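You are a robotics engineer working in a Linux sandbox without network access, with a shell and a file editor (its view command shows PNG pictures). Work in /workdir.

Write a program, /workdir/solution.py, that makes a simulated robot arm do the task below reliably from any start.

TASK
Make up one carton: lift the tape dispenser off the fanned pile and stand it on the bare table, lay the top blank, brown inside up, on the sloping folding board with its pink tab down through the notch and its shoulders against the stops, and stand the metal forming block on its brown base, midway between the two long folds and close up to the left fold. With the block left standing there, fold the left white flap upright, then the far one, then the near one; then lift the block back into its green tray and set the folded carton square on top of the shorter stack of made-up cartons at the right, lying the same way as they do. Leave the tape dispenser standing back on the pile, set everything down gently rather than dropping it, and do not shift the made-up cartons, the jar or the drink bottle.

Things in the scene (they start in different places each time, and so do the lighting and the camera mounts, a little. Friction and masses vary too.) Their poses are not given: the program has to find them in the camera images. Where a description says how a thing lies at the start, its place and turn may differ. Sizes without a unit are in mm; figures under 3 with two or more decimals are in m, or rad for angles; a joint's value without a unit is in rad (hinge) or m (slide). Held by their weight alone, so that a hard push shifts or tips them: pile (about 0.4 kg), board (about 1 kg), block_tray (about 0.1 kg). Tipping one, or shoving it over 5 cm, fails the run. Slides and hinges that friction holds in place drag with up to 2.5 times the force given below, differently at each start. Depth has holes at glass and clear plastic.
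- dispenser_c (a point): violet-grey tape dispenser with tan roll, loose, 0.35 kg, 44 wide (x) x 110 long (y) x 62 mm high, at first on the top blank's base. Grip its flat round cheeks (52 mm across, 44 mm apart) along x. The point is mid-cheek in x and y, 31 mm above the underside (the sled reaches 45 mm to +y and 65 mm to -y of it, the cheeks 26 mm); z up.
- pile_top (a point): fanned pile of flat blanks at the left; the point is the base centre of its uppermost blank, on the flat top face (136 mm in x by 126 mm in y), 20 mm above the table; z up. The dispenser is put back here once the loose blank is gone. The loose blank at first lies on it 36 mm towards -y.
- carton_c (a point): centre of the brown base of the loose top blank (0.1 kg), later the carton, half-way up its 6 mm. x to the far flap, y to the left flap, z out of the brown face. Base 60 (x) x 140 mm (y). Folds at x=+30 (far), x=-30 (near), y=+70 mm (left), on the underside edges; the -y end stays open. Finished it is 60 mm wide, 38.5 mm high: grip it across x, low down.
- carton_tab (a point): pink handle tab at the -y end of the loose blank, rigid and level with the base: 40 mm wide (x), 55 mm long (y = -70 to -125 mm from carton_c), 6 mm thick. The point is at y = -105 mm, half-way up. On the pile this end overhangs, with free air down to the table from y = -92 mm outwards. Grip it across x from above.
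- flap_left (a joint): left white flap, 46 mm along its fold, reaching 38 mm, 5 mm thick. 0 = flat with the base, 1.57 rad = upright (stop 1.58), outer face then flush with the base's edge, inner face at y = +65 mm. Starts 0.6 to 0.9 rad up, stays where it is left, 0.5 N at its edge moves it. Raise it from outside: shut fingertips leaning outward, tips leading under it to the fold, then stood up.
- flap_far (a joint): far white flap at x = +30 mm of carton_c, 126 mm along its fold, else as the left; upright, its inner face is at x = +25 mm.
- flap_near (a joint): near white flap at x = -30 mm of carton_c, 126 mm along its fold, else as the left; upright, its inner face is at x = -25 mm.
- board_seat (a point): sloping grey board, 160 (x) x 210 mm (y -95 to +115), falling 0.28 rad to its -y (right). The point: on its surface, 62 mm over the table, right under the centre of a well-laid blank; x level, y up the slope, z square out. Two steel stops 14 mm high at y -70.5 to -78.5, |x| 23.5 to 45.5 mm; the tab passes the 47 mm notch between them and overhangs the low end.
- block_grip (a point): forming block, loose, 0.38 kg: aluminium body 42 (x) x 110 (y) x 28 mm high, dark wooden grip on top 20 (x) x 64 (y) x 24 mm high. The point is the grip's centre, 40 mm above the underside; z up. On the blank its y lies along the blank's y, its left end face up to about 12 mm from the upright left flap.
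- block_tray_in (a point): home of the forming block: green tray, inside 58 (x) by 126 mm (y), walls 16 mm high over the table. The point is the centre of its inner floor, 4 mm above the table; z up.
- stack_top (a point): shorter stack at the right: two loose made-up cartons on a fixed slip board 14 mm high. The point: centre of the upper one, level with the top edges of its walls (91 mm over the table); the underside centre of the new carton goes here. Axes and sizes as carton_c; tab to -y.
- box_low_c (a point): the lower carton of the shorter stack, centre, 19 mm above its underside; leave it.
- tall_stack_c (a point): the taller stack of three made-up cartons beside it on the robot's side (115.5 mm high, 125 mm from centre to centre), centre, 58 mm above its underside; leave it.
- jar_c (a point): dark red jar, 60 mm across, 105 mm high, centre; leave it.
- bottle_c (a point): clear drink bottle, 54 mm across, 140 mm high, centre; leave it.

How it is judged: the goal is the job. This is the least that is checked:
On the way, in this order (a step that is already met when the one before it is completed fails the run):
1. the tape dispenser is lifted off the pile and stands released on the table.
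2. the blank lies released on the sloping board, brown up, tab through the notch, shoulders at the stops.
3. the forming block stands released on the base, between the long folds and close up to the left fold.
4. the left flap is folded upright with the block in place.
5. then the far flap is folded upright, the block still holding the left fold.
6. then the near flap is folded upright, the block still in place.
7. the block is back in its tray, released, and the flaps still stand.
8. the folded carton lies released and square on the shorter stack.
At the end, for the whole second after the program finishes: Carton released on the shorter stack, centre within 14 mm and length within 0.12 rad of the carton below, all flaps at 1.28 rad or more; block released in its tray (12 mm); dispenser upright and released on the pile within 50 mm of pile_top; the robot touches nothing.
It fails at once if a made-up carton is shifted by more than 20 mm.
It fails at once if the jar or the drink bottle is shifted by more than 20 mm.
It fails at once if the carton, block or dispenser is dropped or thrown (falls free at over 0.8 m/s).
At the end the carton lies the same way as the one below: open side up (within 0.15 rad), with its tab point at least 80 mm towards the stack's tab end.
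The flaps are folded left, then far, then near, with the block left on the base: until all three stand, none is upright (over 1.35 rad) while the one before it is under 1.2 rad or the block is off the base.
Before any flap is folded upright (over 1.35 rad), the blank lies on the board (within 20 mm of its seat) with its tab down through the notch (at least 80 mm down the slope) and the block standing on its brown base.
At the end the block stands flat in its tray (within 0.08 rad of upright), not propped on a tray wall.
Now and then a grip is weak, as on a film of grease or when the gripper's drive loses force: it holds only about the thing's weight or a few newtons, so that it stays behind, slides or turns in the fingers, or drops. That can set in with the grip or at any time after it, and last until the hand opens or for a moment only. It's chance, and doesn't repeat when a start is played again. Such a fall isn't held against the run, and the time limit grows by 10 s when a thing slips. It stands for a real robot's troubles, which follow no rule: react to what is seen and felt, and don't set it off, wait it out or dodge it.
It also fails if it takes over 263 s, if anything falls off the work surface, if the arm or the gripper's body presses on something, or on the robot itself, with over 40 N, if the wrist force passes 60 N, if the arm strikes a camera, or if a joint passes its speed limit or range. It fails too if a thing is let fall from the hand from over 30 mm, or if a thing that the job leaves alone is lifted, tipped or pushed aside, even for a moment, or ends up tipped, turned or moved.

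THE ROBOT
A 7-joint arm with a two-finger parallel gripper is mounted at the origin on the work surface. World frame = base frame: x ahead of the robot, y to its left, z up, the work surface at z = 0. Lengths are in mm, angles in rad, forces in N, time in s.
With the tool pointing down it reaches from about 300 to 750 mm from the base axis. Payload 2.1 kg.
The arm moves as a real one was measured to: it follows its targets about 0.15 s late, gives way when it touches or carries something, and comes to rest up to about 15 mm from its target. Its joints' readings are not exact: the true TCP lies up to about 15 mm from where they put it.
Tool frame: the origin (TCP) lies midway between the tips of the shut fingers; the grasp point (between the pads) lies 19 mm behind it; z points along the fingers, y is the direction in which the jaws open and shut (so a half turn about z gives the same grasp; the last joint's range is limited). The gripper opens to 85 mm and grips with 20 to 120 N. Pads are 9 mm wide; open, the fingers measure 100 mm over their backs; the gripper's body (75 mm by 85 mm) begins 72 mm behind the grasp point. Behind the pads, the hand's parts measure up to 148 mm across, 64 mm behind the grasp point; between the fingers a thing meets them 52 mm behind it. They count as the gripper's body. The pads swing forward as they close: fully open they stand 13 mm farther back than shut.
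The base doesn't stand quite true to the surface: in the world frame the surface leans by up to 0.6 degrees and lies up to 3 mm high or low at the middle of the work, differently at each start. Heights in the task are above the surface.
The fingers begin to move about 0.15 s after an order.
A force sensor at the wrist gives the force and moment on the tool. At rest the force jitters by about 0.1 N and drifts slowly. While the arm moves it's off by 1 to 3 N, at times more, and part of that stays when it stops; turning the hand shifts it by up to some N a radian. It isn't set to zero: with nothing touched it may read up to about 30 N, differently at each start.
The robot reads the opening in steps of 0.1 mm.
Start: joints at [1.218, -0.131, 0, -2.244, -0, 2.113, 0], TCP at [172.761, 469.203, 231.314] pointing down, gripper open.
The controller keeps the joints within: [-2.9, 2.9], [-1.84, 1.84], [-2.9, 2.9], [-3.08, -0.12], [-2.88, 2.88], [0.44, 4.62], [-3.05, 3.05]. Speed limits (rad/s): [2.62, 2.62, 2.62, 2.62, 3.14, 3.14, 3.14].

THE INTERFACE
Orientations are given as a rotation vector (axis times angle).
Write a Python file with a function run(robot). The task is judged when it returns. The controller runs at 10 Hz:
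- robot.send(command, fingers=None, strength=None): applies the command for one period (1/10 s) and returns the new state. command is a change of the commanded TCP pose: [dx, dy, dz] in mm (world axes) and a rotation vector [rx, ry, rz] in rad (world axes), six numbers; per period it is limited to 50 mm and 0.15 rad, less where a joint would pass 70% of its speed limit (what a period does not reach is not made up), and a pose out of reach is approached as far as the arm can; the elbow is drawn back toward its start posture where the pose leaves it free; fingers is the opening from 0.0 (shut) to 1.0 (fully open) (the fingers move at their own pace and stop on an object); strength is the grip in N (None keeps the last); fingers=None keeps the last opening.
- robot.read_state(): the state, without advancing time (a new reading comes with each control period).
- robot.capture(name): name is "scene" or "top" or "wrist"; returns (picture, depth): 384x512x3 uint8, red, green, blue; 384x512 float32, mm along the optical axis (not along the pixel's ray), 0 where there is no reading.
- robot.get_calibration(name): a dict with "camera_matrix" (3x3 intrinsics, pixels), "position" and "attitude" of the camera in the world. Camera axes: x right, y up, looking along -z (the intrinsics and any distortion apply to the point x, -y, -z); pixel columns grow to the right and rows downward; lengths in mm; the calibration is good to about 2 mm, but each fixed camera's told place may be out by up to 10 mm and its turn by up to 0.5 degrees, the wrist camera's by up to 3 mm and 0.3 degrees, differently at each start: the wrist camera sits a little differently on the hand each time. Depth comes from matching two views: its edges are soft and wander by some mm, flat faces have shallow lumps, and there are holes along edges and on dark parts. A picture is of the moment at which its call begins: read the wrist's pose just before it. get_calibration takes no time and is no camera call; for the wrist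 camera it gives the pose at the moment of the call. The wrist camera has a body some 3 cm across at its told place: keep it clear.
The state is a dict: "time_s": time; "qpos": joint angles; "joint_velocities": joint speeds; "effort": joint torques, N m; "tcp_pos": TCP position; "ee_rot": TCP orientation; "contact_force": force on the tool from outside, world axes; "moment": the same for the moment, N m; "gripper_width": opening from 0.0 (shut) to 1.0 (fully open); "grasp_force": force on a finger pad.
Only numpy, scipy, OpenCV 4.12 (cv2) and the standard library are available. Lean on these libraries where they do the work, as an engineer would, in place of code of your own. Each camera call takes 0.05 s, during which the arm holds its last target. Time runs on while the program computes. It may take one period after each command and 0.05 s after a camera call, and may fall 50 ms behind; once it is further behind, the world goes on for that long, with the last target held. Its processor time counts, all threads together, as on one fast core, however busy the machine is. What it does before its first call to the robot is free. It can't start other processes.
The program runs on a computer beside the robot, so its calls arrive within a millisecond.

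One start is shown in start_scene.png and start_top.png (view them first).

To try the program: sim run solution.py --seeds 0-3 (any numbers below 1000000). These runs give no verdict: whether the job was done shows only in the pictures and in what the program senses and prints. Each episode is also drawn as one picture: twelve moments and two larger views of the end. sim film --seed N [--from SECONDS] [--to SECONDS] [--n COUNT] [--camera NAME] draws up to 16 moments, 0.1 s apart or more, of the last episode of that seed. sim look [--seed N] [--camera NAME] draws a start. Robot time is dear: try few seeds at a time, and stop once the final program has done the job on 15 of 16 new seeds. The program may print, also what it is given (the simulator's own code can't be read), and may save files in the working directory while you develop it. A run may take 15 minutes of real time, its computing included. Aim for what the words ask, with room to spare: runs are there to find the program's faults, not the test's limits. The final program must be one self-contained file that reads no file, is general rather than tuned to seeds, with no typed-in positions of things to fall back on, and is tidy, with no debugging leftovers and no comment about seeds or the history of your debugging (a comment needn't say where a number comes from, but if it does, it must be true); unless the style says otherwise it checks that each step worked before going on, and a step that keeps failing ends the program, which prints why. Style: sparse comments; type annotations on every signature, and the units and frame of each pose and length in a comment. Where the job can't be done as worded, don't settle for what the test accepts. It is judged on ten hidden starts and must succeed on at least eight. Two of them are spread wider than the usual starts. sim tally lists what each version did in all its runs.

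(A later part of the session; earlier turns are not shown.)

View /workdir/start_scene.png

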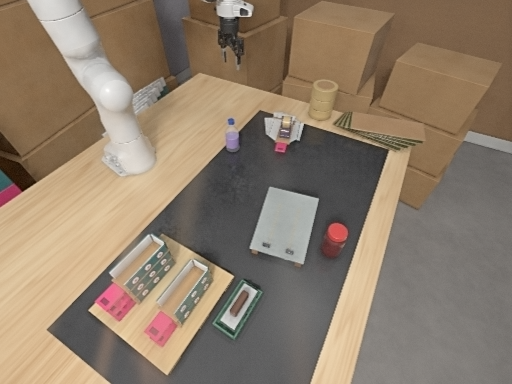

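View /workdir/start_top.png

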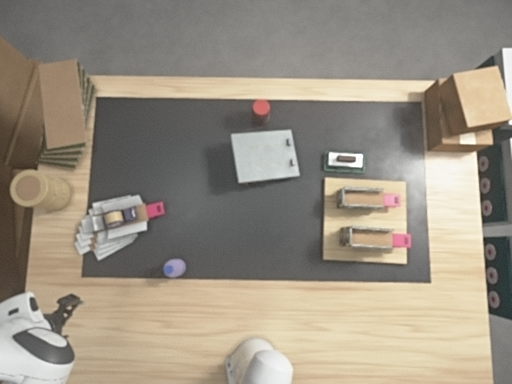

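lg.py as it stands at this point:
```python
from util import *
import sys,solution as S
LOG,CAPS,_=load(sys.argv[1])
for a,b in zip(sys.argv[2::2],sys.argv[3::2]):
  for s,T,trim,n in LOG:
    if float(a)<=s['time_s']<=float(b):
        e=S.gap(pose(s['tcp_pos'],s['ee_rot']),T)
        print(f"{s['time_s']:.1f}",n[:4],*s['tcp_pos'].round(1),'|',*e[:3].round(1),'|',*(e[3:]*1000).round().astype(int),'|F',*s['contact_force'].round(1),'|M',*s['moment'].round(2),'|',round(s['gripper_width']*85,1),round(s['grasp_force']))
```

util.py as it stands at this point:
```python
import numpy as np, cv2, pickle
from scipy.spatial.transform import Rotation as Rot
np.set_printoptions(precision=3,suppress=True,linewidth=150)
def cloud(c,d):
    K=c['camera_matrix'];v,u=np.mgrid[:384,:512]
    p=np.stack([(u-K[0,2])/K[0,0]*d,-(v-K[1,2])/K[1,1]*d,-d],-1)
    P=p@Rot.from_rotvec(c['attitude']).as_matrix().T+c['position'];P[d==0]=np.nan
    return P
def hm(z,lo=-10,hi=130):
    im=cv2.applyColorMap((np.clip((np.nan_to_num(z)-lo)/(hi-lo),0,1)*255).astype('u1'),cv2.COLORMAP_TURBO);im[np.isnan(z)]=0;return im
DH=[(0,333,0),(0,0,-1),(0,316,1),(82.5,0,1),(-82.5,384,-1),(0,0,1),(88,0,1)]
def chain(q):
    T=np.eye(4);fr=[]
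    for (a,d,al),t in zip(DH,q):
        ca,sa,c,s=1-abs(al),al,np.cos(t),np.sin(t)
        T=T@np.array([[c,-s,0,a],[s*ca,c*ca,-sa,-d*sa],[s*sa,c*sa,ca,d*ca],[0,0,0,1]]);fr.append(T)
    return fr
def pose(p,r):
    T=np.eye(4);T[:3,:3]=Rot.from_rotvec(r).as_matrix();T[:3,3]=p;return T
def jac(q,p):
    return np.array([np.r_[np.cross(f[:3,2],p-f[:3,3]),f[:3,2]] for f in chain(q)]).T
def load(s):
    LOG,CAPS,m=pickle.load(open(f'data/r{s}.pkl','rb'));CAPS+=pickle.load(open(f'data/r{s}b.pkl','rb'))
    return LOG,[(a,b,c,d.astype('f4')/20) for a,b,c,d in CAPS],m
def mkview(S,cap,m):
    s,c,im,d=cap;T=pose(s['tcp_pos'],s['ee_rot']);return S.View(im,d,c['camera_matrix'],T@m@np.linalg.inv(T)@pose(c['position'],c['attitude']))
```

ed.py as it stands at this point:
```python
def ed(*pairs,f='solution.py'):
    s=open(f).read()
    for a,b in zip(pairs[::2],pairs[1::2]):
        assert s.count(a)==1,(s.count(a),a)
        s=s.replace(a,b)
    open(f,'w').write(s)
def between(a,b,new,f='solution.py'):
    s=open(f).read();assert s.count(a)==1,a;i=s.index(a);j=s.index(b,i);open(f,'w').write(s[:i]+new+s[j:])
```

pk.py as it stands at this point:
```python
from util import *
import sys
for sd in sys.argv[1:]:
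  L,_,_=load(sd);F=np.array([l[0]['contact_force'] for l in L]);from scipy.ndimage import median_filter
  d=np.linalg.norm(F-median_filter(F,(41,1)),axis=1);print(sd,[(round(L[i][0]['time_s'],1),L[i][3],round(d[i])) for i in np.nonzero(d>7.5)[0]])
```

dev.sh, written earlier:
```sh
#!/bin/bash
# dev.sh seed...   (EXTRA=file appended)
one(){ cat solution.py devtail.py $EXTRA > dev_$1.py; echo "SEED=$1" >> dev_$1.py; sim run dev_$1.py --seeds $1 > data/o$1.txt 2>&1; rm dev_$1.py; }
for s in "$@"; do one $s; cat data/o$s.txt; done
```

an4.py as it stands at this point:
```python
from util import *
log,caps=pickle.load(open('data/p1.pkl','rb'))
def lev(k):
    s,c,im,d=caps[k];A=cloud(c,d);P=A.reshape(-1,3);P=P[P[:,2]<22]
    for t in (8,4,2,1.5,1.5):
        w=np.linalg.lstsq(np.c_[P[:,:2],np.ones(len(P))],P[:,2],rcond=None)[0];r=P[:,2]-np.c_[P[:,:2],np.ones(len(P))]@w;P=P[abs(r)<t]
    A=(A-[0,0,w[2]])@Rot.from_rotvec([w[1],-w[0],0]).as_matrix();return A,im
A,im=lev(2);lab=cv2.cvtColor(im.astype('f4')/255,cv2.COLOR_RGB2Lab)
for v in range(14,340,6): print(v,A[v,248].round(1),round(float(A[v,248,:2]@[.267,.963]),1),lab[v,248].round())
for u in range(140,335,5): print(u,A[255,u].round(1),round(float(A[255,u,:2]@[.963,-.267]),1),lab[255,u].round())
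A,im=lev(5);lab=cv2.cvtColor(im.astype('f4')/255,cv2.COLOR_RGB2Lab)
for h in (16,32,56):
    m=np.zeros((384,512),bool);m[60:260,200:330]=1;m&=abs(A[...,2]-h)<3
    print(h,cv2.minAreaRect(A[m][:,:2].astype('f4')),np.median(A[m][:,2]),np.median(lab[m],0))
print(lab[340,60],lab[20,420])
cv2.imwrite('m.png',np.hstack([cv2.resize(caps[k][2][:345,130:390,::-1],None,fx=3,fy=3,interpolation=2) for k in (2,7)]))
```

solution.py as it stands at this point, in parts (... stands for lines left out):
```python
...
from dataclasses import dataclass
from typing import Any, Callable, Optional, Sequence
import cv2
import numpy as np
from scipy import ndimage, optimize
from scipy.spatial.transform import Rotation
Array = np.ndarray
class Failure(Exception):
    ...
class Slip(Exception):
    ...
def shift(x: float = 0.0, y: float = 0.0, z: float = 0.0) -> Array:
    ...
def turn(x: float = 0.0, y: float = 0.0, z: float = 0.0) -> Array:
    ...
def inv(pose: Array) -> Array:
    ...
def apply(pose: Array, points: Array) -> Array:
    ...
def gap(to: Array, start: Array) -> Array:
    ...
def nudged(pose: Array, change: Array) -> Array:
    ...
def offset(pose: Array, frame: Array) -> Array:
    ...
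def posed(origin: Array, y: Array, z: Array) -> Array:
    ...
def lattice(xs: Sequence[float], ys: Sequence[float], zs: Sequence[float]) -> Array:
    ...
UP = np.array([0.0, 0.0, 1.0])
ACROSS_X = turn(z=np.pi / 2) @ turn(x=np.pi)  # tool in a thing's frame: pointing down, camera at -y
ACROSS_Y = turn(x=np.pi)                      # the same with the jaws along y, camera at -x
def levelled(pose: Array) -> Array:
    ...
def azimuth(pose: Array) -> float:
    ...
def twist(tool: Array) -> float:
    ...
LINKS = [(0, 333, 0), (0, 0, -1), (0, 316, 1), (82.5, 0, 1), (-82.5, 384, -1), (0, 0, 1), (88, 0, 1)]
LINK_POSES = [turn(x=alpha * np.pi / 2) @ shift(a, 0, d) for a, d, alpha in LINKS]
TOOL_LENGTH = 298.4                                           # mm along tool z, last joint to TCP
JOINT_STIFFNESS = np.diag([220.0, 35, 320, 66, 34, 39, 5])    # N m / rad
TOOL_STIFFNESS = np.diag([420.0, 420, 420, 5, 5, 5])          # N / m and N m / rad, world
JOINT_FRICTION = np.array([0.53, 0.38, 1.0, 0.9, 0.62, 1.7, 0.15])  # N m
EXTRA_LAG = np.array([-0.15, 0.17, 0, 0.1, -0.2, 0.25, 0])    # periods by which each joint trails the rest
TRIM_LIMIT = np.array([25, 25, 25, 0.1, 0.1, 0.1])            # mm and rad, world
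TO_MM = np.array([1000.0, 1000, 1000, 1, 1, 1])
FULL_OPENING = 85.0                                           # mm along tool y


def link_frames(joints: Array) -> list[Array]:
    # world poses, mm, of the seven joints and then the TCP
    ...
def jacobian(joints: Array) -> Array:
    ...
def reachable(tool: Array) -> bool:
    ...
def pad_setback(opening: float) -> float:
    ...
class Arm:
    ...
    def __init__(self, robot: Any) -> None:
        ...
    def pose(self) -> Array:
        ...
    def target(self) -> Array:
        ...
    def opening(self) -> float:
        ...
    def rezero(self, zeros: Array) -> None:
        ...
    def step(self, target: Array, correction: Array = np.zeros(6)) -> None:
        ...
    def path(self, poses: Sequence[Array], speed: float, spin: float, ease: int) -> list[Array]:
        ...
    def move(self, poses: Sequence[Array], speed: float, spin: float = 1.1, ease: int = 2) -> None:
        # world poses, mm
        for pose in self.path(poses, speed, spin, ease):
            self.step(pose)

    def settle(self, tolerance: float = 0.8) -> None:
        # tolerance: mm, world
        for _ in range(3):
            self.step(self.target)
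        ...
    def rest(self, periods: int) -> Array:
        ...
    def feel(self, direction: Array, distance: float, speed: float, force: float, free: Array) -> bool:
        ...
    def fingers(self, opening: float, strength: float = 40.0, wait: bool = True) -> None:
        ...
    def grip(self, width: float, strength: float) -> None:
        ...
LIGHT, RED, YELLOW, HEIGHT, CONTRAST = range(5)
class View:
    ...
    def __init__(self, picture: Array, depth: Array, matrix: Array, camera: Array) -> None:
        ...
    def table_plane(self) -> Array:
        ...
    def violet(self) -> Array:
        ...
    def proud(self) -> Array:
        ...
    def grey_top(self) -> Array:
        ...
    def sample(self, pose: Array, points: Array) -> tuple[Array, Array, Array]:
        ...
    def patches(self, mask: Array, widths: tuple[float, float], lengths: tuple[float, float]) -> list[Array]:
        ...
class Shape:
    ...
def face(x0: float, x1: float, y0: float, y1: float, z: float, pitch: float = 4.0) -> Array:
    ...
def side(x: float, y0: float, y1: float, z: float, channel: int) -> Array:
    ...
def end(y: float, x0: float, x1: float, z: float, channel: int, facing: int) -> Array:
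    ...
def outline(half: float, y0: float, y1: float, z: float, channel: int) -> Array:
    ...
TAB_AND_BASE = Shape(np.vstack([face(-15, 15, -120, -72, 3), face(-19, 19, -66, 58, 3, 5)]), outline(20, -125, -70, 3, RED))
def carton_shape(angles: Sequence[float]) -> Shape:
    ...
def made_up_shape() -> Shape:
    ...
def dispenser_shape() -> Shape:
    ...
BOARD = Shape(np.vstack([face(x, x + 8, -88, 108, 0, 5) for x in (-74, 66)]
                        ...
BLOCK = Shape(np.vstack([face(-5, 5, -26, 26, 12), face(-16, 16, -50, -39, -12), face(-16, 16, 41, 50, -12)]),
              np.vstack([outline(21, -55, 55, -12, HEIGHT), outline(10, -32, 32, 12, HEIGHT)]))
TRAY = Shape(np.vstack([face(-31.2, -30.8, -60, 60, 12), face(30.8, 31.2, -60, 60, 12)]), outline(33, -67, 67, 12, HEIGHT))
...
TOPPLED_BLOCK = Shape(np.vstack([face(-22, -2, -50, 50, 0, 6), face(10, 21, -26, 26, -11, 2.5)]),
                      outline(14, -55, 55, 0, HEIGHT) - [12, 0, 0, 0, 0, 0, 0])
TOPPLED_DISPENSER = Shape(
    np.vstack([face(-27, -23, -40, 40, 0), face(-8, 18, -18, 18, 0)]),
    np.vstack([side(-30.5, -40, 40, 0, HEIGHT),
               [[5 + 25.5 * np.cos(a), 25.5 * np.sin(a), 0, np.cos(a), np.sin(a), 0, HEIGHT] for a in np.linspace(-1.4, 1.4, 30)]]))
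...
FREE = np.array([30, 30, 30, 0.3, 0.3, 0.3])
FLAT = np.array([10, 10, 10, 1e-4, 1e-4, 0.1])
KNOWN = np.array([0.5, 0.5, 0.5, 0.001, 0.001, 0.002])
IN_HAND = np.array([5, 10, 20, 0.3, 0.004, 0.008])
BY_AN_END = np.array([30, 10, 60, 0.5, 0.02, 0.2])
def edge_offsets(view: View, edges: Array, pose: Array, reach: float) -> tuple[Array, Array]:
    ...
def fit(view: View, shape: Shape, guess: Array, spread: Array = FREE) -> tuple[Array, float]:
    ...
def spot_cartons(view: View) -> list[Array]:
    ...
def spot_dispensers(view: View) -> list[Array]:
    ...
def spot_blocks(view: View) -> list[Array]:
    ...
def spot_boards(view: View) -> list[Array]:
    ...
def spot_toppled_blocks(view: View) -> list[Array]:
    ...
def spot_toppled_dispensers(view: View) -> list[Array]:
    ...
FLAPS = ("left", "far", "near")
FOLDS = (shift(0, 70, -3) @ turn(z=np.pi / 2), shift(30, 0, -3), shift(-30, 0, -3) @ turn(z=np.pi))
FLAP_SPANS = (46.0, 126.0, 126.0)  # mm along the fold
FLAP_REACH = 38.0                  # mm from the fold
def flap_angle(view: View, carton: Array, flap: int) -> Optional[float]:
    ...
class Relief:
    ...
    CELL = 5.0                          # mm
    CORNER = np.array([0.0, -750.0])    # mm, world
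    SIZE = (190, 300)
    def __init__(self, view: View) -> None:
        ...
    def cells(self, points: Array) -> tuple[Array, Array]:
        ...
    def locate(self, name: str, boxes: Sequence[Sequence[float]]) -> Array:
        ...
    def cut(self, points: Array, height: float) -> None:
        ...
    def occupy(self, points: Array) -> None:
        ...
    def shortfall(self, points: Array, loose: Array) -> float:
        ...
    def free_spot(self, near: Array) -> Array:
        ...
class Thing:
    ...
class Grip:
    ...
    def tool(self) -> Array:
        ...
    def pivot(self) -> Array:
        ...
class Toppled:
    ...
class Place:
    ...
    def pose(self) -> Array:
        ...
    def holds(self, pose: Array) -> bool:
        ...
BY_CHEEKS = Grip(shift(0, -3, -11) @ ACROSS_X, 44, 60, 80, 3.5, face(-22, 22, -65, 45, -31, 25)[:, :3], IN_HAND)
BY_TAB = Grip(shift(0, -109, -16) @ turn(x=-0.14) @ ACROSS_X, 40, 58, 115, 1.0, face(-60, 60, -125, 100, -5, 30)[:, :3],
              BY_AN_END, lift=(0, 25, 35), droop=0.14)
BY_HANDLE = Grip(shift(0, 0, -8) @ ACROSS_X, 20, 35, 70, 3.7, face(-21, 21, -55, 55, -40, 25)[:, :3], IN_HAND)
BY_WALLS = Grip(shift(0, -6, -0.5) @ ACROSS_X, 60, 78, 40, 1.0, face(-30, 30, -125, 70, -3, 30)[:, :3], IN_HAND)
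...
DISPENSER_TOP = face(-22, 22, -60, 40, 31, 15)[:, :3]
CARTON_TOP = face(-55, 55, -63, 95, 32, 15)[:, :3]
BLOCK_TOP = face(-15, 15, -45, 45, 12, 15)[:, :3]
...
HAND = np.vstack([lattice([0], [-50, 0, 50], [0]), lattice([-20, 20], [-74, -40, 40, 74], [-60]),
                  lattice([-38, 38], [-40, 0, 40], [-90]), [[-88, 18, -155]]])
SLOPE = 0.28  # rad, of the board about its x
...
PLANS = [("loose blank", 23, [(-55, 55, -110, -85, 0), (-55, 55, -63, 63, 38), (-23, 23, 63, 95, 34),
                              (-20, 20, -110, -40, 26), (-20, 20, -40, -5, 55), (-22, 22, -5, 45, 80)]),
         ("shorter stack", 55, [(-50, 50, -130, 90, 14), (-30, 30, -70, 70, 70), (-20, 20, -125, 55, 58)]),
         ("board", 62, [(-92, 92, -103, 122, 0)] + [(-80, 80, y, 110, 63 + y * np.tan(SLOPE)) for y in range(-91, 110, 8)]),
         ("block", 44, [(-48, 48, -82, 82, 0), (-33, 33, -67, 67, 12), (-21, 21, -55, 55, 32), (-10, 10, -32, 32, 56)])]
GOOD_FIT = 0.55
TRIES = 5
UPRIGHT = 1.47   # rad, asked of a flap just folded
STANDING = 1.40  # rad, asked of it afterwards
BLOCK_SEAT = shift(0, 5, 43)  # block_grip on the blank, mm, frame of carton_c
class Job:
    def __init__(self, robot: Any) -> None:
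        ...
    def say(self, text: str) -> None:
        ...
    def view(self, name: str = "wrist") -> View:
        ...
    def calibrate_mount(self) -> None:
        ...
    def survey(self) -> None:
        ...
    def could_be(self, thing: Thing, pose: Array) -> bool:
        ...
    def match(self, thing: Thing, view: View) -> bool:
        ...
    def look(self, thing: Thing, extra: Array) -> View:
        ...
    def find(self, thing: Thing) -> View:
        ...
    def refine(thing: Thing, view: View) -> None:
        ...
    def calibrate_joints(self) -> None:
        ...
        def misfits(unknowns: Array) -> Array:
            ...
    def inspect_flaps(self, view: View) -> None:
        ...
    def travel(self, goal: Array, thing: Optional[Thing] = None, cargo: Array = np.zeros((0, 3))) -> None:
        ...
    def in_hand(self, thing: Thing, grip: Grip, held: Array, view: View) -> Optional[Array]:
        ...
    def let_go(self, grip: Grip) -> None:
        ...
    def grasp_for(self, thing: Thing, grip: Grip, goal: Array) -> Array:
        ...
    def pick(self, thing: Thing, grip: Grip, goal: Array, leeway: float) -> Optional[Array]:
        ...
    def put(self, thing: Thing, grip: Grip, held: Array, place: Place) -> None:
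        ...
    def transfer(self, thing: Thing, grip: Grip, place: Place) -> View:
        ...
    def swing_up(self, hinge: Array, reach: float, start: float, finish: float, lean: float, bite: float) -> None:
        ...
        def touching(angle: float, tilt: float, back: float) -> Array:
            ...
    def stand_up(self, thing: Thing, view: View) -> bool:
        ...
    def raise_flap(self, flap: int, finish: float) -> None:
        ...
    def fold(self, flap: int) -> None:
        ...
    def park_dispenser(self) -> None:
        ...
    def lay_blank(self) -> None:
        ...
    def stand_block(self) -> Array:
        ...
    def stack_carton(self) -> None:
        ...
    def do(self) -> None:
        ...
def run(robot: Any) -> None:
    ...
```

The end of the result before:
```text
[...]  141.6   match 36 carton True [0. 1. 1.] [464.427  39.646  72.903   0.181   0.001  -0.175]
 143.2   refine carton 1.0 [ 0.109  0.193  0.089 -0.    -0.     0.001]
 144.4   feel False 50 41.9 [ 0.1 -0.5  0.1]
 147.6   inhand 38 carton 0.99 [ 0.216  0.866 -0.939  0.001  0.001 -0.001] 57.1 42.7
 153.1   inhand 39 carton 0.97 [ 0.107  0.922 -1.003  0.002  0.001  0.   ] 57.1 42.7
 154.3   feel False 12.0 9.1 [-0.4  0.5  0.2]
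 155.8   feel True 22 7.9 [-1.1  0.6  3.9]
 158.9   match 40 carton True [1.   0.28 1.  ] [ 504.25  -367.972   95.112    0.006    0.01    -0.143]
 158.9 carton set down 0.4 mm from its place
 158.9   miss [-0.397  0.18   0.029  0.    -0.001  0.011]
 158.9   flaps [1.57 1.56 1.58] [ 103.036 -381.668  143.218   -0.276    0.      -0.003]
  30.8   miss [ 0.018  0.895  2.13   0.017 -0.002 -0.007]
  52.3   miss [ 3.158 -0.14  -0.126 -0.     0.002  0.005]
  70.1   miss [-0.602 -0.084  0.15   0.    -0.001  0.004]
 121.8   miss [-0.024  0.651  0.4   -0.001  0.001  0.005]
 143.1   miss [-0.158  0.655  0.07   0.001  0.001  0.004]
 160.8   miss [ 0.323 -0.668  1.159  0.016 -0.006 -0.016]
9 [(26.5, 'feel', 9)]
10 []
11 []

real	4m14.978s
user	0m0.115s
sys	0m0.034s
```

```bash
cd /workdir; python3 lg.py 11 44 50 | cut -c1-125; python3 lg.py 10 47.5 50.8 | cut -c1-125; sed -n '/ 30.8   miss/,/52.3   miss/p' data/r11.txt; python3 - <<'E'
from util import *
for s in (9,10,11):
    L,_,_=load(s);Q=np.array([l[0]['qpos'] for l in L]);print(Q.min(0),Q.max(0))
E
```

```text
44.1 sett 642.3 14.1 47.2 | 0.6 2.0 2.5 | 8 -5 7 |F -3.7 1.7 -4.6 |M -0.55 -0.05 0.03 | 33.0 115
44.2 sett 643.3 13.2 49.9 | 1.5 1.0 5.2 | 0 -1 14 |F -3.2 2.0 -4.3 |M -0.49 -0.09 0.02 | 33.0 115
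44.3 sett 643.7 13.0 50.8 | 1.9 0.9 6.1 | -4 1 16 |F -2.8 1.6 -3.4 |M -0.51 -0.19 -0.01 | 33.0 115
44.4 sett 643.0 12.6 48.4 | 1.2 0.5 3.7 | -3 4 10 |F -3.5 1.9 -3.8 |M -0.44 -0.08 0.02 | 33.0 115
44.5 sett 642.6 10.9 43.8 | 0.8 -1.2 -0.9 | -2 3 5 |F -3.6 1.5 -4.4 |M -0.52 -0.05 0.03 | 33.0 115
44.6 sett 642.8 10.3 41.6 | 1.0 -1.9 -3.1 | 0 2 1 |F -3.6 1.5 -4.5 |M -0.54 -0.06 0.02 | 33.0 115
44.7 sett 643.8 11.3 41.8 | 2.0 -0.9 -2.9 | 2 0 -1 |F -3.3 1.7 -4.2 |M -0.51 -0.08 0.02 | 33.0 115
44.8 sett 644.5 12.9 42.1 | 2.7 0.8 -2.6 | 4 -2 -3 |F -3.1 2.1 -4.4 |M -0.48 -0.07 0.02 | 33.0 115
44.9 sett 644.7 13.8 42.2 | 3.0 1.7 -2.5 | 6 -3 -4 |F -3.5 1.6 -4.5 |M -0.47 -0.07 0.02 | 33.0 115
45.0 sett 644.4 12.6 42.8 | 2.6 0.5 -1.9 | 0 -2 1 |F -3.4 1.6 -4.7 |M -0.53 -0.07 0.02 | 33.0 115
45.1 sett 643.4 12.0 44.8 | 1.7 -0.1 0.1 | -6 1 5 |F -3.3 2.1 -4.1 |M -0.49 -0.07 0.03 | 33.0 115
45.2 sett 643.3 12.2 46.5 | 1.6 0.1 1.8 | -7 1 7 |F -3.2 1.8 -3.8 |M -0.5 -0.08 0.02 | 33.0 115
45.3 sett 643.0 12.4 46.2 | 1.2 0.2 1.5 | -3 1 5 |F -3.3 1.9 -4.4 |M -0.45 -0.09 0.02 | 33.0 115
45.4 sett 642.1 11.2 44.9 | 0.4 -0.9 0.2 | 1 1 1 |F -3.7 1.5 -4.2 |M -0.51 -0.05 0.03 | 33.0 115
45.5 move 641.9 10.7 44.5 | 0.2 -1.4 -0.2 | 4 1 -2 |F -3.2 1.3 -4.1 |M -0.52 -0.08 0.02 | 33.0 115
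45.6 move 641.9 11.8 44.5 | 0.2 -0.3 -0.2 | 6 1 -1 |F -3.3 1.7 -4.4 |M -0.48 -0.08 0.01 | 33.0 115
45.7 move 641.7 12.3 44.4 | -0.1 0.2 -0.4 | 3 1 5 |F -3.4 1.4 -4.3 |M -0.5 -0.07 0.02 | 33.0 115
45.8 move 641.5 12.5 44.3 | -0.2 0.4 -0.5 | -1 0 10 |F -3.3 1.9 -4.5 |M -0.48 -0.06 0.03 | 33.0 115
45.9 move 642.1 12.6 44.9 | 0.4 0.5 0.1 | -3 -1 14 |F -3.3 1.9 -4.3 |M -0.47 -0.07 0.03 | 33.0 115
46.0 put 642.6 12.4 45.7 | 0.8 0.2 0.9 | -4 -1 15 |F -3.1 1.9 -4.3 |M -0.48 -0.08 0.01 | 33.0 115
46.1 put 642.6 12.2 45.9 | 0.9 0.1 1.1 | -5 -1 16 |F -3.3 1.9 -4.2 |M -0.47 -0.08 0.02 | 33.0 115
46.2 feel 642.5 12.1 45.9 | 0.8 -0.1 1.0 | -5 0 17 |F -3.2 1.7 -4.3 |M -0.49 -0.08 0.03 | 33.0 115
46.3 feel 642.3 12.2 45.5 | 0.6 -0.6 3.0 | -5 0 17 |F -3.0 1.7 -3.6 |M -0.46 -0.1 0.02 | 33.0 115
46.4 feel 641.0 12.4 42.8 | -0.6 -1.0 2.7 | -4 -1 16 |F -3.4 1.7 -4.3 |M -0.48 -0.08 0.02 | 33.0 115
46.5 feel 639.4 12.9 38.9 | -2.1 -1.2 1.1 | -3 -1 14 |F -3.5 2.0 -4.4 |M -0.48 -0.06 0.02 | 33.0 115
46.6 feel 638.8 13.4 35.7 | -2.7 -1.4 0.2 | -2 -2 13 |F -3.4 1.9 -4.2 |M -0.49 -0.06 0.02 | 33.0 115
46.7 feel 639.1 14.0 33.5 | -2.3 -1.4 0.4 | -1 -2 10 |F -3.1 1.5 -4.1 |M -0.49 -0.09 0.02 | 33.0 115
46.8 feel 639.4 15.0 31.8 | -2.0 -1.1 1.0 | -1 -2 6 |F -3.7 1.8 -4.3 |M -0.48 -0.08 0.02 | 33.0 115
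46.9 feel 639.5 16.1 29.9 | -1.8 -0.7 1.5 | 0 -2 3 |F -3.8 2.0 -4.4 |M -0.48 -0.07 0.02 | 33.0 115
47.0 feel 639.5 16.9 28.3 | -1.7 -0.1 0.7 | 0 -2 0 |F -3.5 1.6 -4.4 |M -0.47 -0.07 0.02 | 33.0 115
47.1 feel 639.6 17.3 27.6 | -1.6 0.1 0.7 | 0 -2 -2 |F -3.4 1.8 -4.1 |M -0.49 -0.07 0.03 | 33.0 115
47.2 feel 639.7 17.5 27.3 | -1.5 0.1 1.1 | 1 -2 -3 |F -3.3 1.8 -4.3 |M -0.48 -0.06 0.02 | 33.0 115
47.3 feel 639.7 17.7 26.8 | -1.5 0.1 1.5 | 2 -1 -4 |F -3.5 1.8 -4.0 |M -0.48 -0.06 0.02 | 33.0 115
47.4 feel 639.7 18.0 26.1 | -1.5 0.1 1.5 | 2 -1 -5 |F -3.7 1.6 -4.1 |M -0.48 -0.07 0.02 | 33.0 115
47.5 feel 639.6 18.4 25.1 | -1.5 0.3 1.3 | 3 -1 -5 |F -3.5 2.2 -4.1 |M -0.48 -0.07 0.02 | 33.0 115
47.6 feel 639.6 18.7 24.0 | -1.5 0.5 1.0 | 3 -1 -6 |F -3.5 2.1 -4.1 |M -0.49 -0.06 0.02 | 33.0 115
47.7 feel 639.6 19.1 23.0 | -1.5 0.6 0.8 | 3 -1 -6 |F -3.4 1.9 -4.2 |M -0.49 -0.07 0.02 | 33.0 115
47.8 feel 639.7 19.3 22.2 | -1.4 0.6 0.8 | 4 -1 -6 |F -3.4 1.6 -4.1 |M -0.55 -0.07 0.02 | 33.0 115
47.9 feel 639.7 19.3 21.5 | -1.3 0.3 0.9 | 4 -1 -6 |F -3.2 1.7 -4.2 |M -0.56 -0.07 0.02 | 33.0 115
48.0 feel 639.7 19.3 21.3 | -1.3 0.2 1.4 | 4 -2 -6 |F -3.6 1.5 -3.1 |M -0.57 0.02 0.04 | 33.0 115
48.1 feel 639.7 19.3 21.2 | -1.2 -0.0 2.2 | 4 -1 -6 |F -3.7 1.0 -2.5 |M -0.61 0.06 0.04 | 33.0 115
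48.2 feel 639.7 19.4 21.1 | -1.2 -0.2 2.9 | 4 -1 -6 |F -4.1 0.9 -1.6 |M -0.63 0.2 0.08 | 33.0 115
48.3 feel 639.7 19.4 21.0 | -1.2 -0.4 3.6 | 4 -1 -7 |F -4.7 0.5 -0.3 |M -0.66 0.34 0.11 | 33.0 115
48.4 feel 639.7 19.4 21.0 | -1.3 0.5 0.1 | 5 -1 -7 |F -5.2 0.3 0.6 |M -0.68 0.48 0.14 | 33.0 115
48.5 put 639.8 19.4 21.0 | -1.2 0.5 0.1 | 4 -1 -6 |F -5.2 0.3 0.0 |M -0.68 0.49 0.15 | 33.0 115
48.6 feel 639.9 19.4 21.0 | -1.1 0.5 0.1 | 4 -1 -5 |F -5.3 0.5 -0.1 |M -0.63 0.49 0.13 | 33.0 116
48.7 feel 640.7 19.2 21.0 | -0.4 1.2 0.4 | 4 -2 -5 |F -4.8 1.2 -0.8 |M -0.45 0.32 0.11 | 33.0 115
48.8 feel 642.9 18.5 20.7 | 1.7 1.4 0.4 | 6 -5 -6 |F -4.6 1.6 -1.0 |M -0.36 0.24 0.08 | 33.0 115
48.9 feel 645.3 17.3 20.3 | 3.9 1.0 0.1 | 6 -7 -7 |F -3.9 1.7 -0.8 |M -0.31 0.2 0.06 | 33.0 115
49.0 feel 645.6 17.0 20.0 | 4.1 1.6 0.2 | 7 -6 -8 |F -5.6 2.4 0.2 |M -0.06 0.6 0.2 | 33.0 115
49.1 feel 645.6 16.6 20.0 | 4.0 2.1 0.4 | 7 -6 -7 |F -4.1 2.6 -1.0 |M -0.19 0.21 0.09 | 33.0 115
49.2 put 645.6 15.3 19.7 | 3.9 1.7 0.4 | 5 -5 -6 |F -3.4 2.2 -1.9 |M -0.3 -0.02 0.02 | 33.0 115
49.3 put 645.7 14.6 19.5 | 3.9 0.9 0.1 | 6 -4 -7 |F -3.8 2.5 -1.3 |M -0.2 0.11 0.02 | 33.0 115
49.4 let_ 645.6 14.6 19.5 | 3.9 0.9 0.1 | 6 -3 -7 |F -3.8 2.4 -1.6 |M -0.2 0.06 0.01 | 33.0 115
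49.5 let_ 645.5 14.6 19.2 | 3.8 1.0 -0.2 | 6 -3 -6 |F -3.5 1.9 -3.1 |M -0.32 -0.04 0.03 | 39.0 0
49.6 let_ 644.9 14.2 18.0 | 3.2 0.6 -1.4 | 5 -1 -6 |F -3.7 2.0 -2.9 |M -0.35 -0.04 0.03 | 53.9 0
49.7 let_ 644.8 13.8 17.3 | 3.1 0.2 -2.0 | 5 0 -6 |F -3.6 1.8 -3.3 |M -0.36 -0.05 0.03 | 58.0 0
49.8 let_ 645.0 13.7 17.4 | 3.3 0.0 -2.0 | 5 -1 -6 |F -3.6 1.9 -3.3 |M -0.35 -0.05 0.02 | 58.0 0
49.9 move 645.3 13.8 17.5 | 3.5 0.1 -1.8 | 5 -1 -5 |F -3.7 1.8 -3.2 |M -0.34 -0.06 0.02 | 58.0 0
47.6 feel 443.8 -49.4 39.3 | -1.2 1.6 1.5 | -2 0 6 |F 1.9 8.6 4.4 |M -0.72 -0.02 0.25 | 33.1 115
47.7 feel 443.9 -49.3 37.0 | -1.2 0.9 1.5 | -2 0 3 |F 1.4 8.5 4.7 |M -0.74 -0.03 0.25 | 33.1 115
47.8 feel 443.9 -49.3 34.6 | -1.3 0.3 1.4 | -3 1 -1 |F 1.7 8.2 4.5 |M -0.74 -0.02 0.25 | 33.1 115
47.9 feel 443.9 -49.0 32.3 | -1.3 -0.1 1.5 | -3 1 -3 |F 1.6 8.3 4.5 |M -0.74 -0.02 0.24 | 33.1 115
48.0 feel 443.9 -48.7 30.5 | -1.4 0.1 0.4 | -2 1 -4 |F 1.4 8.5 4.2 |M -0.73 -0.01 0.24 | 33.1 115
48.1 feel 444.0 -48.5 29.6 | -1.3 0.0 0.3 | -2 1 -4 |F 1.5 8.4 4.0 |M -0.73 -0.01 0.25 | 33.1 115
48.2 feel 444.1 -48.4 29.2 | -1.2 -0.1 0.7 | -2 0 -4 |F 1.5 8.3 4.2 |M -0.72 -0.01 0.25 | 33.1 115
48.3 feel 444.2 -48.2 28.9 | -1.1 -0.2 1.2 | -1 0 -3 |F 1.8 8.5 4.5 |M -0.73 -0.02 0.25 | 33.1 115
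48.4 feel 444.3 -48.0 28.3 | -1.1 -0.2 1.4 | -1 -1 -2 |F 1.6 8.5 4.3 |M -0.74 -0.02 0.25 | 33.1 115
48.5 feel 444.3 -47.7 27.5 | -1.1 -0.1 1.3 | -1 -1 -2 |F 1.6 8.7 4.5 |M -0.73 -0.02 0.24 | 33.1 115
48.6 feel 444.2 -47.5 26.4 | -1.2 -0.1 1.1 | -1 -1 -1 |F 1.5 8.6 4.6 |M -0.73 -0.01 0.24 | 33.1 115
48.7 feel 444.2 -47.3 25.4 | -1.3 -0.1 0.8 | -1 -1 -1 |F 1.7 8.0 4.2 |M -0.73 -0.01 0.24 | 33.1 115
48.8 feel 444.3 -47.0 24.5 | -1.2 -0.1 0.7 | -1 0 0 |F 1.5 8.3 4.2 |M -0.73 -0.01 0.24 | 33.1 115
48.9 feel 444.7 -46.8 23.7 | -0.8 -0.1 0.7 | -1 0 0 |F 1.6 8.4 4.1 |M -0.72 -0.01 0.25 | 33.1 115
49.0 feel 445.3 -46.6 23.0 | -0.3 -0.2 0.7 | -1 0 0 |F 1.5 8.4 4.5 |M -0.73 -0.02 0.25 | 33.1 115
49.1 feel 445.6 -46.6 22.4 | 0.0 -0.3 0.9 | 0 0 1 |F 0.5 8.4 6.7 |M -0.62 0.28 0.32 | 33.1 115
49.2 feel 445.7 -46.6 22.4 | 0.1 -0.6 1.7 | 0 0 1 |F 0.1 8.0 7.1 |M -0.68 0.37 0.34 | 33.1 115
49.3 feel 445.7 -46.6 22.3 | 0.2 -0.0 -0.1 | 1 0 1 |F -0.1 7.8 7.7 |M -0.7 0.43 0.35 | 33.1 115
49.4 put 445.8 -46.6 22.3 | 0.2 -0.0 -0.1 | 2 0 0 |F -0.2 7.9 7.5 |M -0.69 0.48 0.36 | 33.1 115
49.5 feel 445.8 -46.6 22.3 | 0.2 -0.1 -0.1 | 2 0 0 |F 0.1 8.2 7.1 |M -0.66 0.39 0.35 | 33.1 115
49.6 feel 446.2 -47.1 22.4 | 0.8 0.3 0.2 | 2 -1 -1 |F 1.3 8.7 5.6 |M -0.63 0.06 0.26 | 33.1 115
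49.7 feel 447.0 -48.8 21.9 | 1.7 -0.5 0.0 | 2 -1 -3 |F 1.8 8.5 5.3 |M -0.62 0.02 0.25 | 33.1 115
49.8 feel 447.4 -50.7 21.3 | 2.2 -1.6 -0.3 | 3 -1 -4 |F 1.2 12.1 7.7 |M 0.67 0.08 0.43 | 33.1 115
49.9 feel 447.4 -50.6 21.2 | 2.4 -0.6 -0.2 | 3 -2 -2 |F 0.7 9.6 7.3 |M -0.34 0.25 0.37 | 33.1 115
50.0 feel 447.4 -50.6 21.2 | 2.5 0.3 0.1 | 4 -2 -2 |F 0.9 9.9 7.3 |M -0.23 0.22 0.36 | 33.1 115
50.1 put 447.4 -50.6 21.2 | 2.7 1.1 0.4 | 4 -2 -2 |F 1.0 10.3 7.1 |M -0.15 0.2 0.35 | 33.1 115
50.2 put 447.4 -50.6 21.2 | 2.7 1.1 0.4 | 5 -2 -2 |F 0.9 10.2 6.9 |M -0.17 0.23 0.37 | 33.1 115
50.3 let_ 447.4 -50.6 21.2 | 2.7 1.1 0.4 | 5 -2 -2 |F 0.8 10.1 6.9 |M -0.19 0.26 0.37 | 33.1 115
50.4 let_ 447.3 -50.6 21.0 | 2.5 1.2 0.2 | 5 -2 -2 |F 1.8 8.8 5.2 |M -0.57 -0.04 0.25 | 39.0 0
50.5 let_ 446.8 -51.5 20.5 | 2.1 0.3 -0.3 | 6 -1 -4 |F 1.5 8.6 5.6 |M -0.6 -0.03 0.25 | 53.9 0
50.6 let_ 446.6 -52.2 20.3 | 1.8 -0.5 -0.6 | 6 0 -6 |F 1.6 8.8 5.4 |M -0.62 -0.03 0.25 | 58.0 0
50.7 let_ 446.6 -52.2 20.3 | 1.8 -0.4 -0.6 | 7 0 -6 |F 1.6 8.8 5.4 |M -0.61 -0.03 0.25 | 58.0 0
50.8 move 446.7 -51.8 20.3 | 1.9 -0.0 -0.5 | 7 -1 -5 |F 1.7 8.4 5.2 |M -0.59 -0.03 0.25 | 58.0 0
  30.8   miss [ 0.018  0.895  2.13   0.017 -0.002 -0.007]
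  32.2   match 13 carton True [1.   0.99 1.  ] [352.885 388.267  21.112  -0.001  -0.004  -0.319]
  32.2   flaps [0.79 0.69 0.66] [-238.078  283.985 -121.758   -0.273   -0.061   -0.445]
  34.4   refine carton 1.0 [ 0.384  0.324  0.006 -0.    -0.    -0.   ]
  35.6   feel False 50 42.3 [-0.   0.2 -0.3]
  38.9   inhand 15 carton 0.95 [-0.407 -0.348 -0.769 -0.054  0.003 -0.006] 33.0 114.6
  45.4   inhand 16 carton 0.95 [-0.496 -0.473 -0.885 -0.05  -0.    -0.012] 33.0 114.7
  45.4   refine board 0.45 [ 0.  0. -0. -0. -0. -0.]
  46.8   feel False 17 13.4 [-0.5 -0.1 -0.1]
  48.4   feel True 22 8.0 [-1.9 -1.6  4.8]
  49.1   feel False 5.5 2.9 [ 1.1  2.2 -1. ]
  52.3   match 17 carton True [0.45 1.   1.  ] [631.42  113.32   65.032   0.276   0.014   0.133]
  52.3   refine board 0.93 [ 0.081 -0.434  0.322  0.001  0.    -0.   ]
  52.3 carton set down 3.2 mm from its place
  52.3   miss [ 3.158 -0.14  -0.126 -0.     0.002  0.005]
[-0.572 -0.227 -0.517 -2.619 -0.296  1.681 -2.187] [ 1.218  0.749  0.381 -1.35   0.914  2.842 -0.   ]
[-0.608 -0.511 -0.523 -2.938 -0.214  1.879 -2.157] [ 1.218  0.733  0.336 -1.513  0.838  2.91  -0.   ]
[-0.567 -0.239 -0.413 -2.519 -0.234  1.552 -2.259] [ 1.218  0.995  0.433 -0.858  0.796  2.818  0.   ]
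```

```bash
cd /workdir; python3 - <<'E'
from util import *
log,caps=pickle.load(open('data/p1.pkl','rb'))
s,c,im,d=caps[9];T=pose(s['tcp_pos'],s['ee_rot']);P=((cloud(c,d)-T[:3,3])@T[:3,:3]).reshape(-1,3)+[-1.8,1.2,0]
for z in range(0,-115,-8):
    p=P[(P[:,2]<z)&(P[:,2]>z-8)]
    if len(p)>20: print(z,np.percentile(p[:,0],2).round(1),np.percentile(p[:,1],[1,99]).round())
E
for s in 20 21 22 23 24 25 26 27 28 29 30 31; do sim look --seed $s --camera top; done | sed 's/picture: //' > l.txt; python3 -c "
import cv2,numpy as np
im=[cv2.imread(f.strip())[70:310] for f in open('l.txt')]
cv2.imwrite('m.png',np.vstack([np.hstack(im[i:i+3]) for i in (0,3,6,9)]))"
```

View /workdir/m.png

```text
0 -4.8 [-32.  56.]
-8 -6.3 [-72.  83.]
-16 -9.0 [-42.  28.]
-24 -9.2 [-36.  13.]
-32 -9.1 [-53.  15.]
-40 -9.0 [-55.  35.]
-48 -9.5 [-62.  51.]
-56 -13.0 [-60.  38.]
-64 -13.5 [-44.  36.]
-72 -12.9 [-39.  37.]
-80 -16.9 [-46.  46.]
-88 -17.3 [-49.  50.]
-96 -17.5 [-47.  57.]
-104 -18.1 [-42.  59.]
-112 -20.2 [-19.  18.]
```

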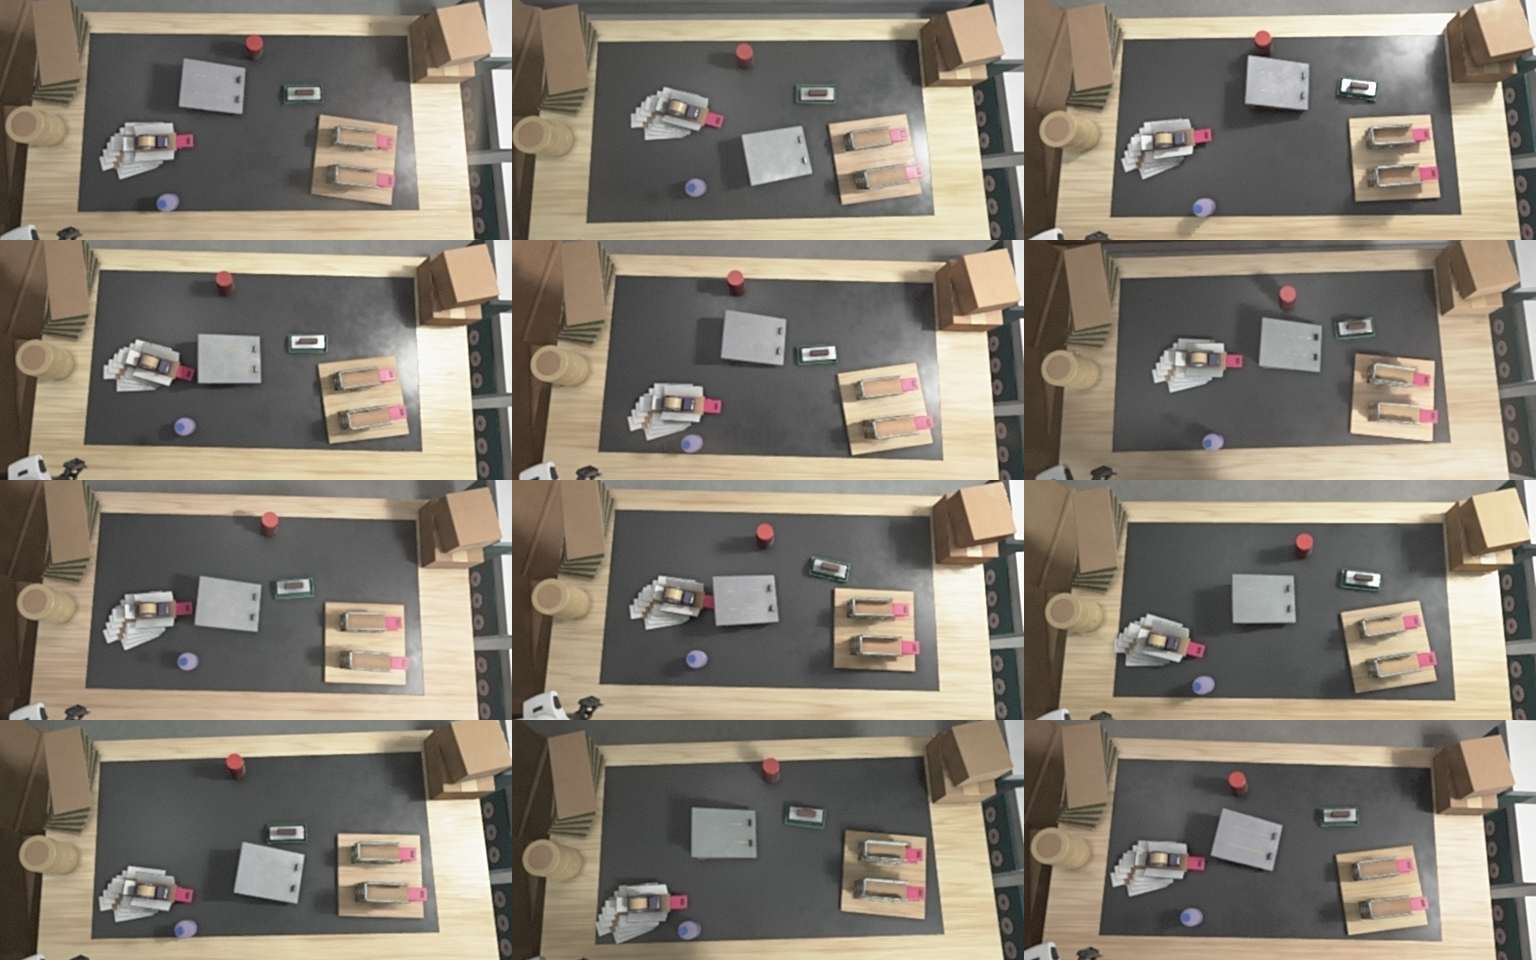

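```bash
cd /workdir; python3 - <<'E'
from ed import *
ed('''        for pose in self.path(poses, speed, spin, ease):
            self.step(pose)
''','''        for pose in self.path(poses, speed, spin, ease):
            start, motion = self.target, gap(pose, self.target)
            turns = np.linalg.pinv(jacobian(self.state["qpos"])) @ (motion / TO_MM)
            parts = min(int(np.max(np.abs(turns) / JOINT_STEP)) + 1, 4)
            for part in range(1, parts + 1):
                self.step(nudged(start, motion * part / parts))
''','TRIM_LIMIT = ','JOINT_STEP = np.array([0.14] * 4 + [0.18] * 3)                # rad per period, well within the speed limits\nTRIM_LIMIT = ')
E
cat > drop3.py <<'E'
PLAN={22:{1:(16,40.0,3)},30:{1:(18,39.2,99)},27:{}}
ST={'n':-1,'k':None,'done':set()}
_tr=Job.transfer;_put=Job.put
def tr(s,*a): ST['n']+=1;return _tr(s,*a)
def put(s,*a):
    ST['k']=0;r=_put(s,*a);ST['k']=None;ST['done'].add(ST['n']);return r
Job.transfer=tr;Job.put=put
def tamper(rec,f,g):
    p=PLAN[SEED].get(ST['n'])
    if p and ST['k'] is not None and ST['n'] not in ST['done']:
        ST['k']+=1;at,w,n=p
        if ST['k']==at: ev('DROP');return w/85,g
        if ST['k']==at+n and n<50: return 0.,115.
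    return f,g
E
time EXTRA=drop3.py ./dev.sh 22 27 30; grep -h -A20 DROP data/r22.txt data/r30.txt; sed -n '1,36p' data/r27.txt; python3 pk.py 22 27 30
```

```text
seed 22: ran (190.0 s, 0.7 s of it while the program computed)
  peaks (forces smoothed over 0.04 s; joint_speed as a share of its limit): {'wrist_N': 8.33, 'joint_speed': 0.46}
  printed:
      32.8 s  dispenser set down 0.6 mm from its place
      43.1 s  lost the carton: it left the fingers
      71.4 s  carton set down 1.9 mm from its place
      89.6 s  block set down 0.8 mm from its place
     101.6 s  left flap at 1.59 rad
     112.8 s  far flap at 1.56 rad
     122.8 s  near flap at 1.59 rad
     130.1 s  poor grip on the block: 38 N at 18 mm
     149.8 s  block set down 0.5 mm from its place
     170.0 s  carton set down 1.8 mm from its place
     188.6 s  dispenser set down 1.6 mm from its place
     188.6 s  done
seed 22 drawn, picture: /workdir/pics/film_30_22.png
1 run
seed 27: ran (170.18 s, 0.68 s of it while the program computed)
  peaks (forces smoothed over 0.04 s; joint_speed as a share of its limit): {'wrist_N': 10.24, 'joint_speed': 0.47}
  printed:
      29.1 s  dispenser set down 1.1 mm from its place
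      49.6 s  carton set down 2.0 mm from its place
      69.1 s  block set down 0.8 mm from its place
      80.7 s  left flap at 1.57 rad
      91.4 s  far flap at 1.57 rad
     101.9 s  near flap at 1.59 rad
     120.6 s  block set down 1.6 mm from its place
     128.8 s  poor grip on the carton: 4 N at 59 mm
     148.6 s  carton set down 0.7 mm from its place
     168.8 s  dispenser set down 0.4 mm from its place
     168.8 s  done
seed 27 drawn, picture: /workdir/pics/film_32_27.png
1 run
seed 30: ran (125.11 s, 0.61 s of it while the program computed)
  peaks (forces smoothed over 0.04 s; joint_speed as a share of its limit): {'wrist_N': 6.46, 'joint_speed': 0.43}
  printed:
      30.4 s  dispenser set down 1.2 mm from its place
    Stopped: the carton is not in its place after 5 tries
seed 30 drawn, picture: /workdir/pics/film_31_30.png
1 run
  42.5 DROP
  42.6 WEAK 0
  43.1 lost the carton: it left the fingers
  46.3   match 16 carton True [0.98 0.97 0.  ] [552.426 277.958  19.648   0.101   0.153   0.065]
  48.1   match 17 carton True [0. 1. 1.] [552.636 278.388  19.221   0.102   0.162   0.065]
  48.1   refine board 0.0 [ 0.  0.  0.  0. -0. -0.]
  49.9   match 18 board True [0. 1. 1.] [680.245   5.186  62.468   0.278  -0.005  -0.05 ]
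  51.8   match 19 carton True [1. 1. 1.] [552.635 278.473  19.32    0.102   0.165   0.065]
  53.9   refine carton 1.0 [ 0.162 -0.282 -0.356 -0.    -0.    -0.001]
  55.2   feel False 50 42.1 [0.9 0.1 0.6]
  58.5   inhand 21 carton 0.98 [  0.618  -2.938 -12.993  -0.132   0.135  -0.036] 29.1 114.4
  64.2   inhand 22 carton 0.98 [  0.532  -2.428 -13.195  -0.099   0.171  -0.042] 29.1 115.0
  64.2   refine board 0.52 [-0.  0.  0.  0.  0.  0.]
  65.8   feel False 17 12.0 [0.7 0.2 0.6]
  67.5   feel True 22 9.0 [-1.3 -0.8  4.4]
  68.2   feel False 5.5 3.8 [ 1.6  1.  -3. ]
  71.4   match 23 carton True [0.52 1.   1.  ] [682.045   3.844  65.056   0.277  -0.004  -0.046]
  71.4   refine board 0.97 [ 0.008 -0.301 -0.019 -0.    -0.    -0.001]
  71.4 carton set down 1.9 mm from its place
  71.4   miss [ 1.851  0.309 -0.145 -0.     0.001  0.004]
  71.4   flaps [0.71 0.67 0.65] [ 1.851 -0.191  2.855 -0.     0.001  0.004]
--
  40.5 DROP
  40.6 WEAK 0
  42.2 WEAK 17
  45.1   inhand 16 carton 0.94 [ 0.13   0.853 -3.122 -0.134 -0.26   0.181] 39.2 5.1
  45.1   refine board 0.0 [ 0.  0.  0.  0.  0. -0.]
  47.4   feel True 17 8.2 [ 0.5 -1.   4.7]
  48.1   feel False 5.5 5.0 [-0.8  1.2 -2.4]
  51.4   match 17 carton True [0. 1. 1.] [599.821 119.426  74.666   0.177  -0.034  -0.006]
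  51.4   refine board 0.14 [ 0.  0.  0.  0.  0. -0.]
  52.5   match 18 board False [1.   0.14 0.47] [597.817 124.038  64.369   0.276  -0.009   0.001]
  53.6   match 19 carton True [0.47 1.   1.  ] [599.731 119.865  74.655   0.177  -0.034  -0.006]
  55.8   refine carton 0.99 [ 0.216 -0.077 -0.088 -0.     0.    -0.   ]
  57.0   feel False 50 42.0 [ 0.4 -0.  -0.2]
  61.8   inhand 21 carton 0.97 [-0.393 -0.978 -1.628 -0.059 -0.002 -0.004] 32.9 114.6
  63.5   inhand 22 carton 0.97 [-0.52  -1.09  -1.632 -0.056 -0.    -0.001] 32.9 114.7
  63.5   refine board 0.0 [ 0.  0.  0.  0.  0. -0.]
  65.0   feel True 17 11.6 [-2.1 -1.2  4.6]
  65.7   feel False 5.5 3.7 [ 1.1  1.1 -0.3]
  68.9   match 23 carton True [0. 1. 1.] [600.424 118.131  74.275   0.176  -0.024  -0.004]
  68.9   refine board 0.16 [ 0.  0.  0.  0.  0. -0.]
  70.0   match 24 board False [1.   0.16 0.46] [597.817 124.038  64.369   0.276  -0.009   0.001]
   3.0   match 2 carton True [0.84 0.85] [554.182 299.451  35.334   0.008  -0.022  -0.09 ]
   4.7   match 3 board True [0.85 1.   1.  ] [545.391  68.826  70.948   0.276  -0.004   0.156]
   6.9   match 4 shorter stack True [1. 1. 1.] [ 519.591 -339.029   63.52    -0.01    -0.012    0.029]
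   8.9   match 5 board True [1. 1. 1.] [545.002  64.905  69.79    0.276  -0.008   0.154]
  11.2   match 6 board True [1.   0.97 0.97] [546.726  68.003  72.286   0.275   0.004   0.154]
  12.6   match 7 carton True [0.97 0.83 0.83] [551.143 296.381  34.124   0.002  -0.027  -0.096]
  12.6   calib [ 0.     0.012  0.008  0.003  0.01  -0.009  0.037  0.076  0.261  0.264 -0.004  0.002  0.     0.005  0.006  3.554] 11 70 [0.74  0.894 1.185 1.475]
  14.1   match 8 dispenser True [0.83 1.   1.  ] [548.976 327.089  62.918   0.023  -0.009  -0.157]
  15.5   refine dispenser 1.0 [-0.092  0.149  0.05  -0.     0.    -0.001]
  16.7   feel False 50 42.0 [-0.1  0.2  0.7]
  19.6   inhand 10 dispenser 1.0 [-0.216  0.481 -0.775  0.005  0.001 -0.003] 41.9 81.5
  23.3   inhand 11 dispenser 1.0 [-0.154  0.459 -0.729  0.003  0.001 -0.004] 41.9 81.3
  24.5   feel False 12.0 9.9 [ 0.  -0.1 -0.1]
  26.2   feel True 22 7.5 [-1.6 -3.4  8.1]
  29.1   match 12 dispenser True [1. 1. 1.] [364.363 411.564  36.119   0.023  -0.007  -0.136]
  29.1 dispenser set down 1.1 mm from its place
  29.1   miss [ 0.729 -0.774  0.205  0.018  0.002 -0.012]
  30.7   match 13 carton True [1. 1. 1.] [545.959 302.476  27.762   0.007   0.     -0.129]
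  30.7   flaps [0.84 0.87 0.7 ] [ 34.109 204.136 -98.972  -0.276  -0.033  -0.25 ]
  33.4   refine carton 0.99 [ 0.25   0.468 -0.041 -0.    -0.    -0.001]
  34.7   feel False 50 42.4 [ 0.1 -0.3  0.1]
  38.0   inhand 15 carton 0.97 [-0.276 -0.004 -0.962  0.25   0.001  0.004] 33.4 114.6
  42.3   inhand 16 carton 0.93 [-0.434 -0.021 -1.058  0.254 -0.003  0.003] 33.4 114.7
  42.3   refine board 0.59 [ 0.249 -0.235 -0.07   0.    -0.    -0.   ]
  43.8   feel False 17 14.1 [ 0.8  0.4 -0.2]
  45.5   feel True 22 8.7 [-1.1 -0.8  4.5]
  46.2   feel False 5.5 3.5 [-3.7  3.4  3.9]
  49.6   match 17 carton True [0.59 1.   1.  ] [541.566  75.596  68.218   0.287   0.012   0.113]
  49.6   refine board 0.92 [-0.123  0.505  0.025  0.001 -0.001  0.   ]
  49.6 carton set down 2.0 mm from its place
  49.6   miss [ 2.045  0.111 -0.003  0.001 -0.003 -0.008]
  49.6   flaps [0.84 0.87 0.71] [ 2.045 -0.389  2.997  0.001 -0.003 -0.008]
  51.3   match 18 block True [0.92 0.99 0.99] [ 661.182 -196.386   46.379    0.01     0.004   -0.207]
  53.2   refine block 0.96 [ 0.191 -0.306  0.193  0.    -0.    -0.001]
  54.4   feel False 50 42.4 [0.  0.7 0.1]
  57.3   inhand 20 block 0.97 [ 0.473 -0.08  -0.282 -0.     0.001 -0.016] 16.7 69.6
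22 []
27 [(46.1, 'feel', 9), (46.2, 'feel', 9), (46.3, 'put', 10), (46.4, 'put', 10), (46.5, 'let_go', 10)]
30 []

real	4m47.973s
user	0m0.133s
sys	0m0.028s
```

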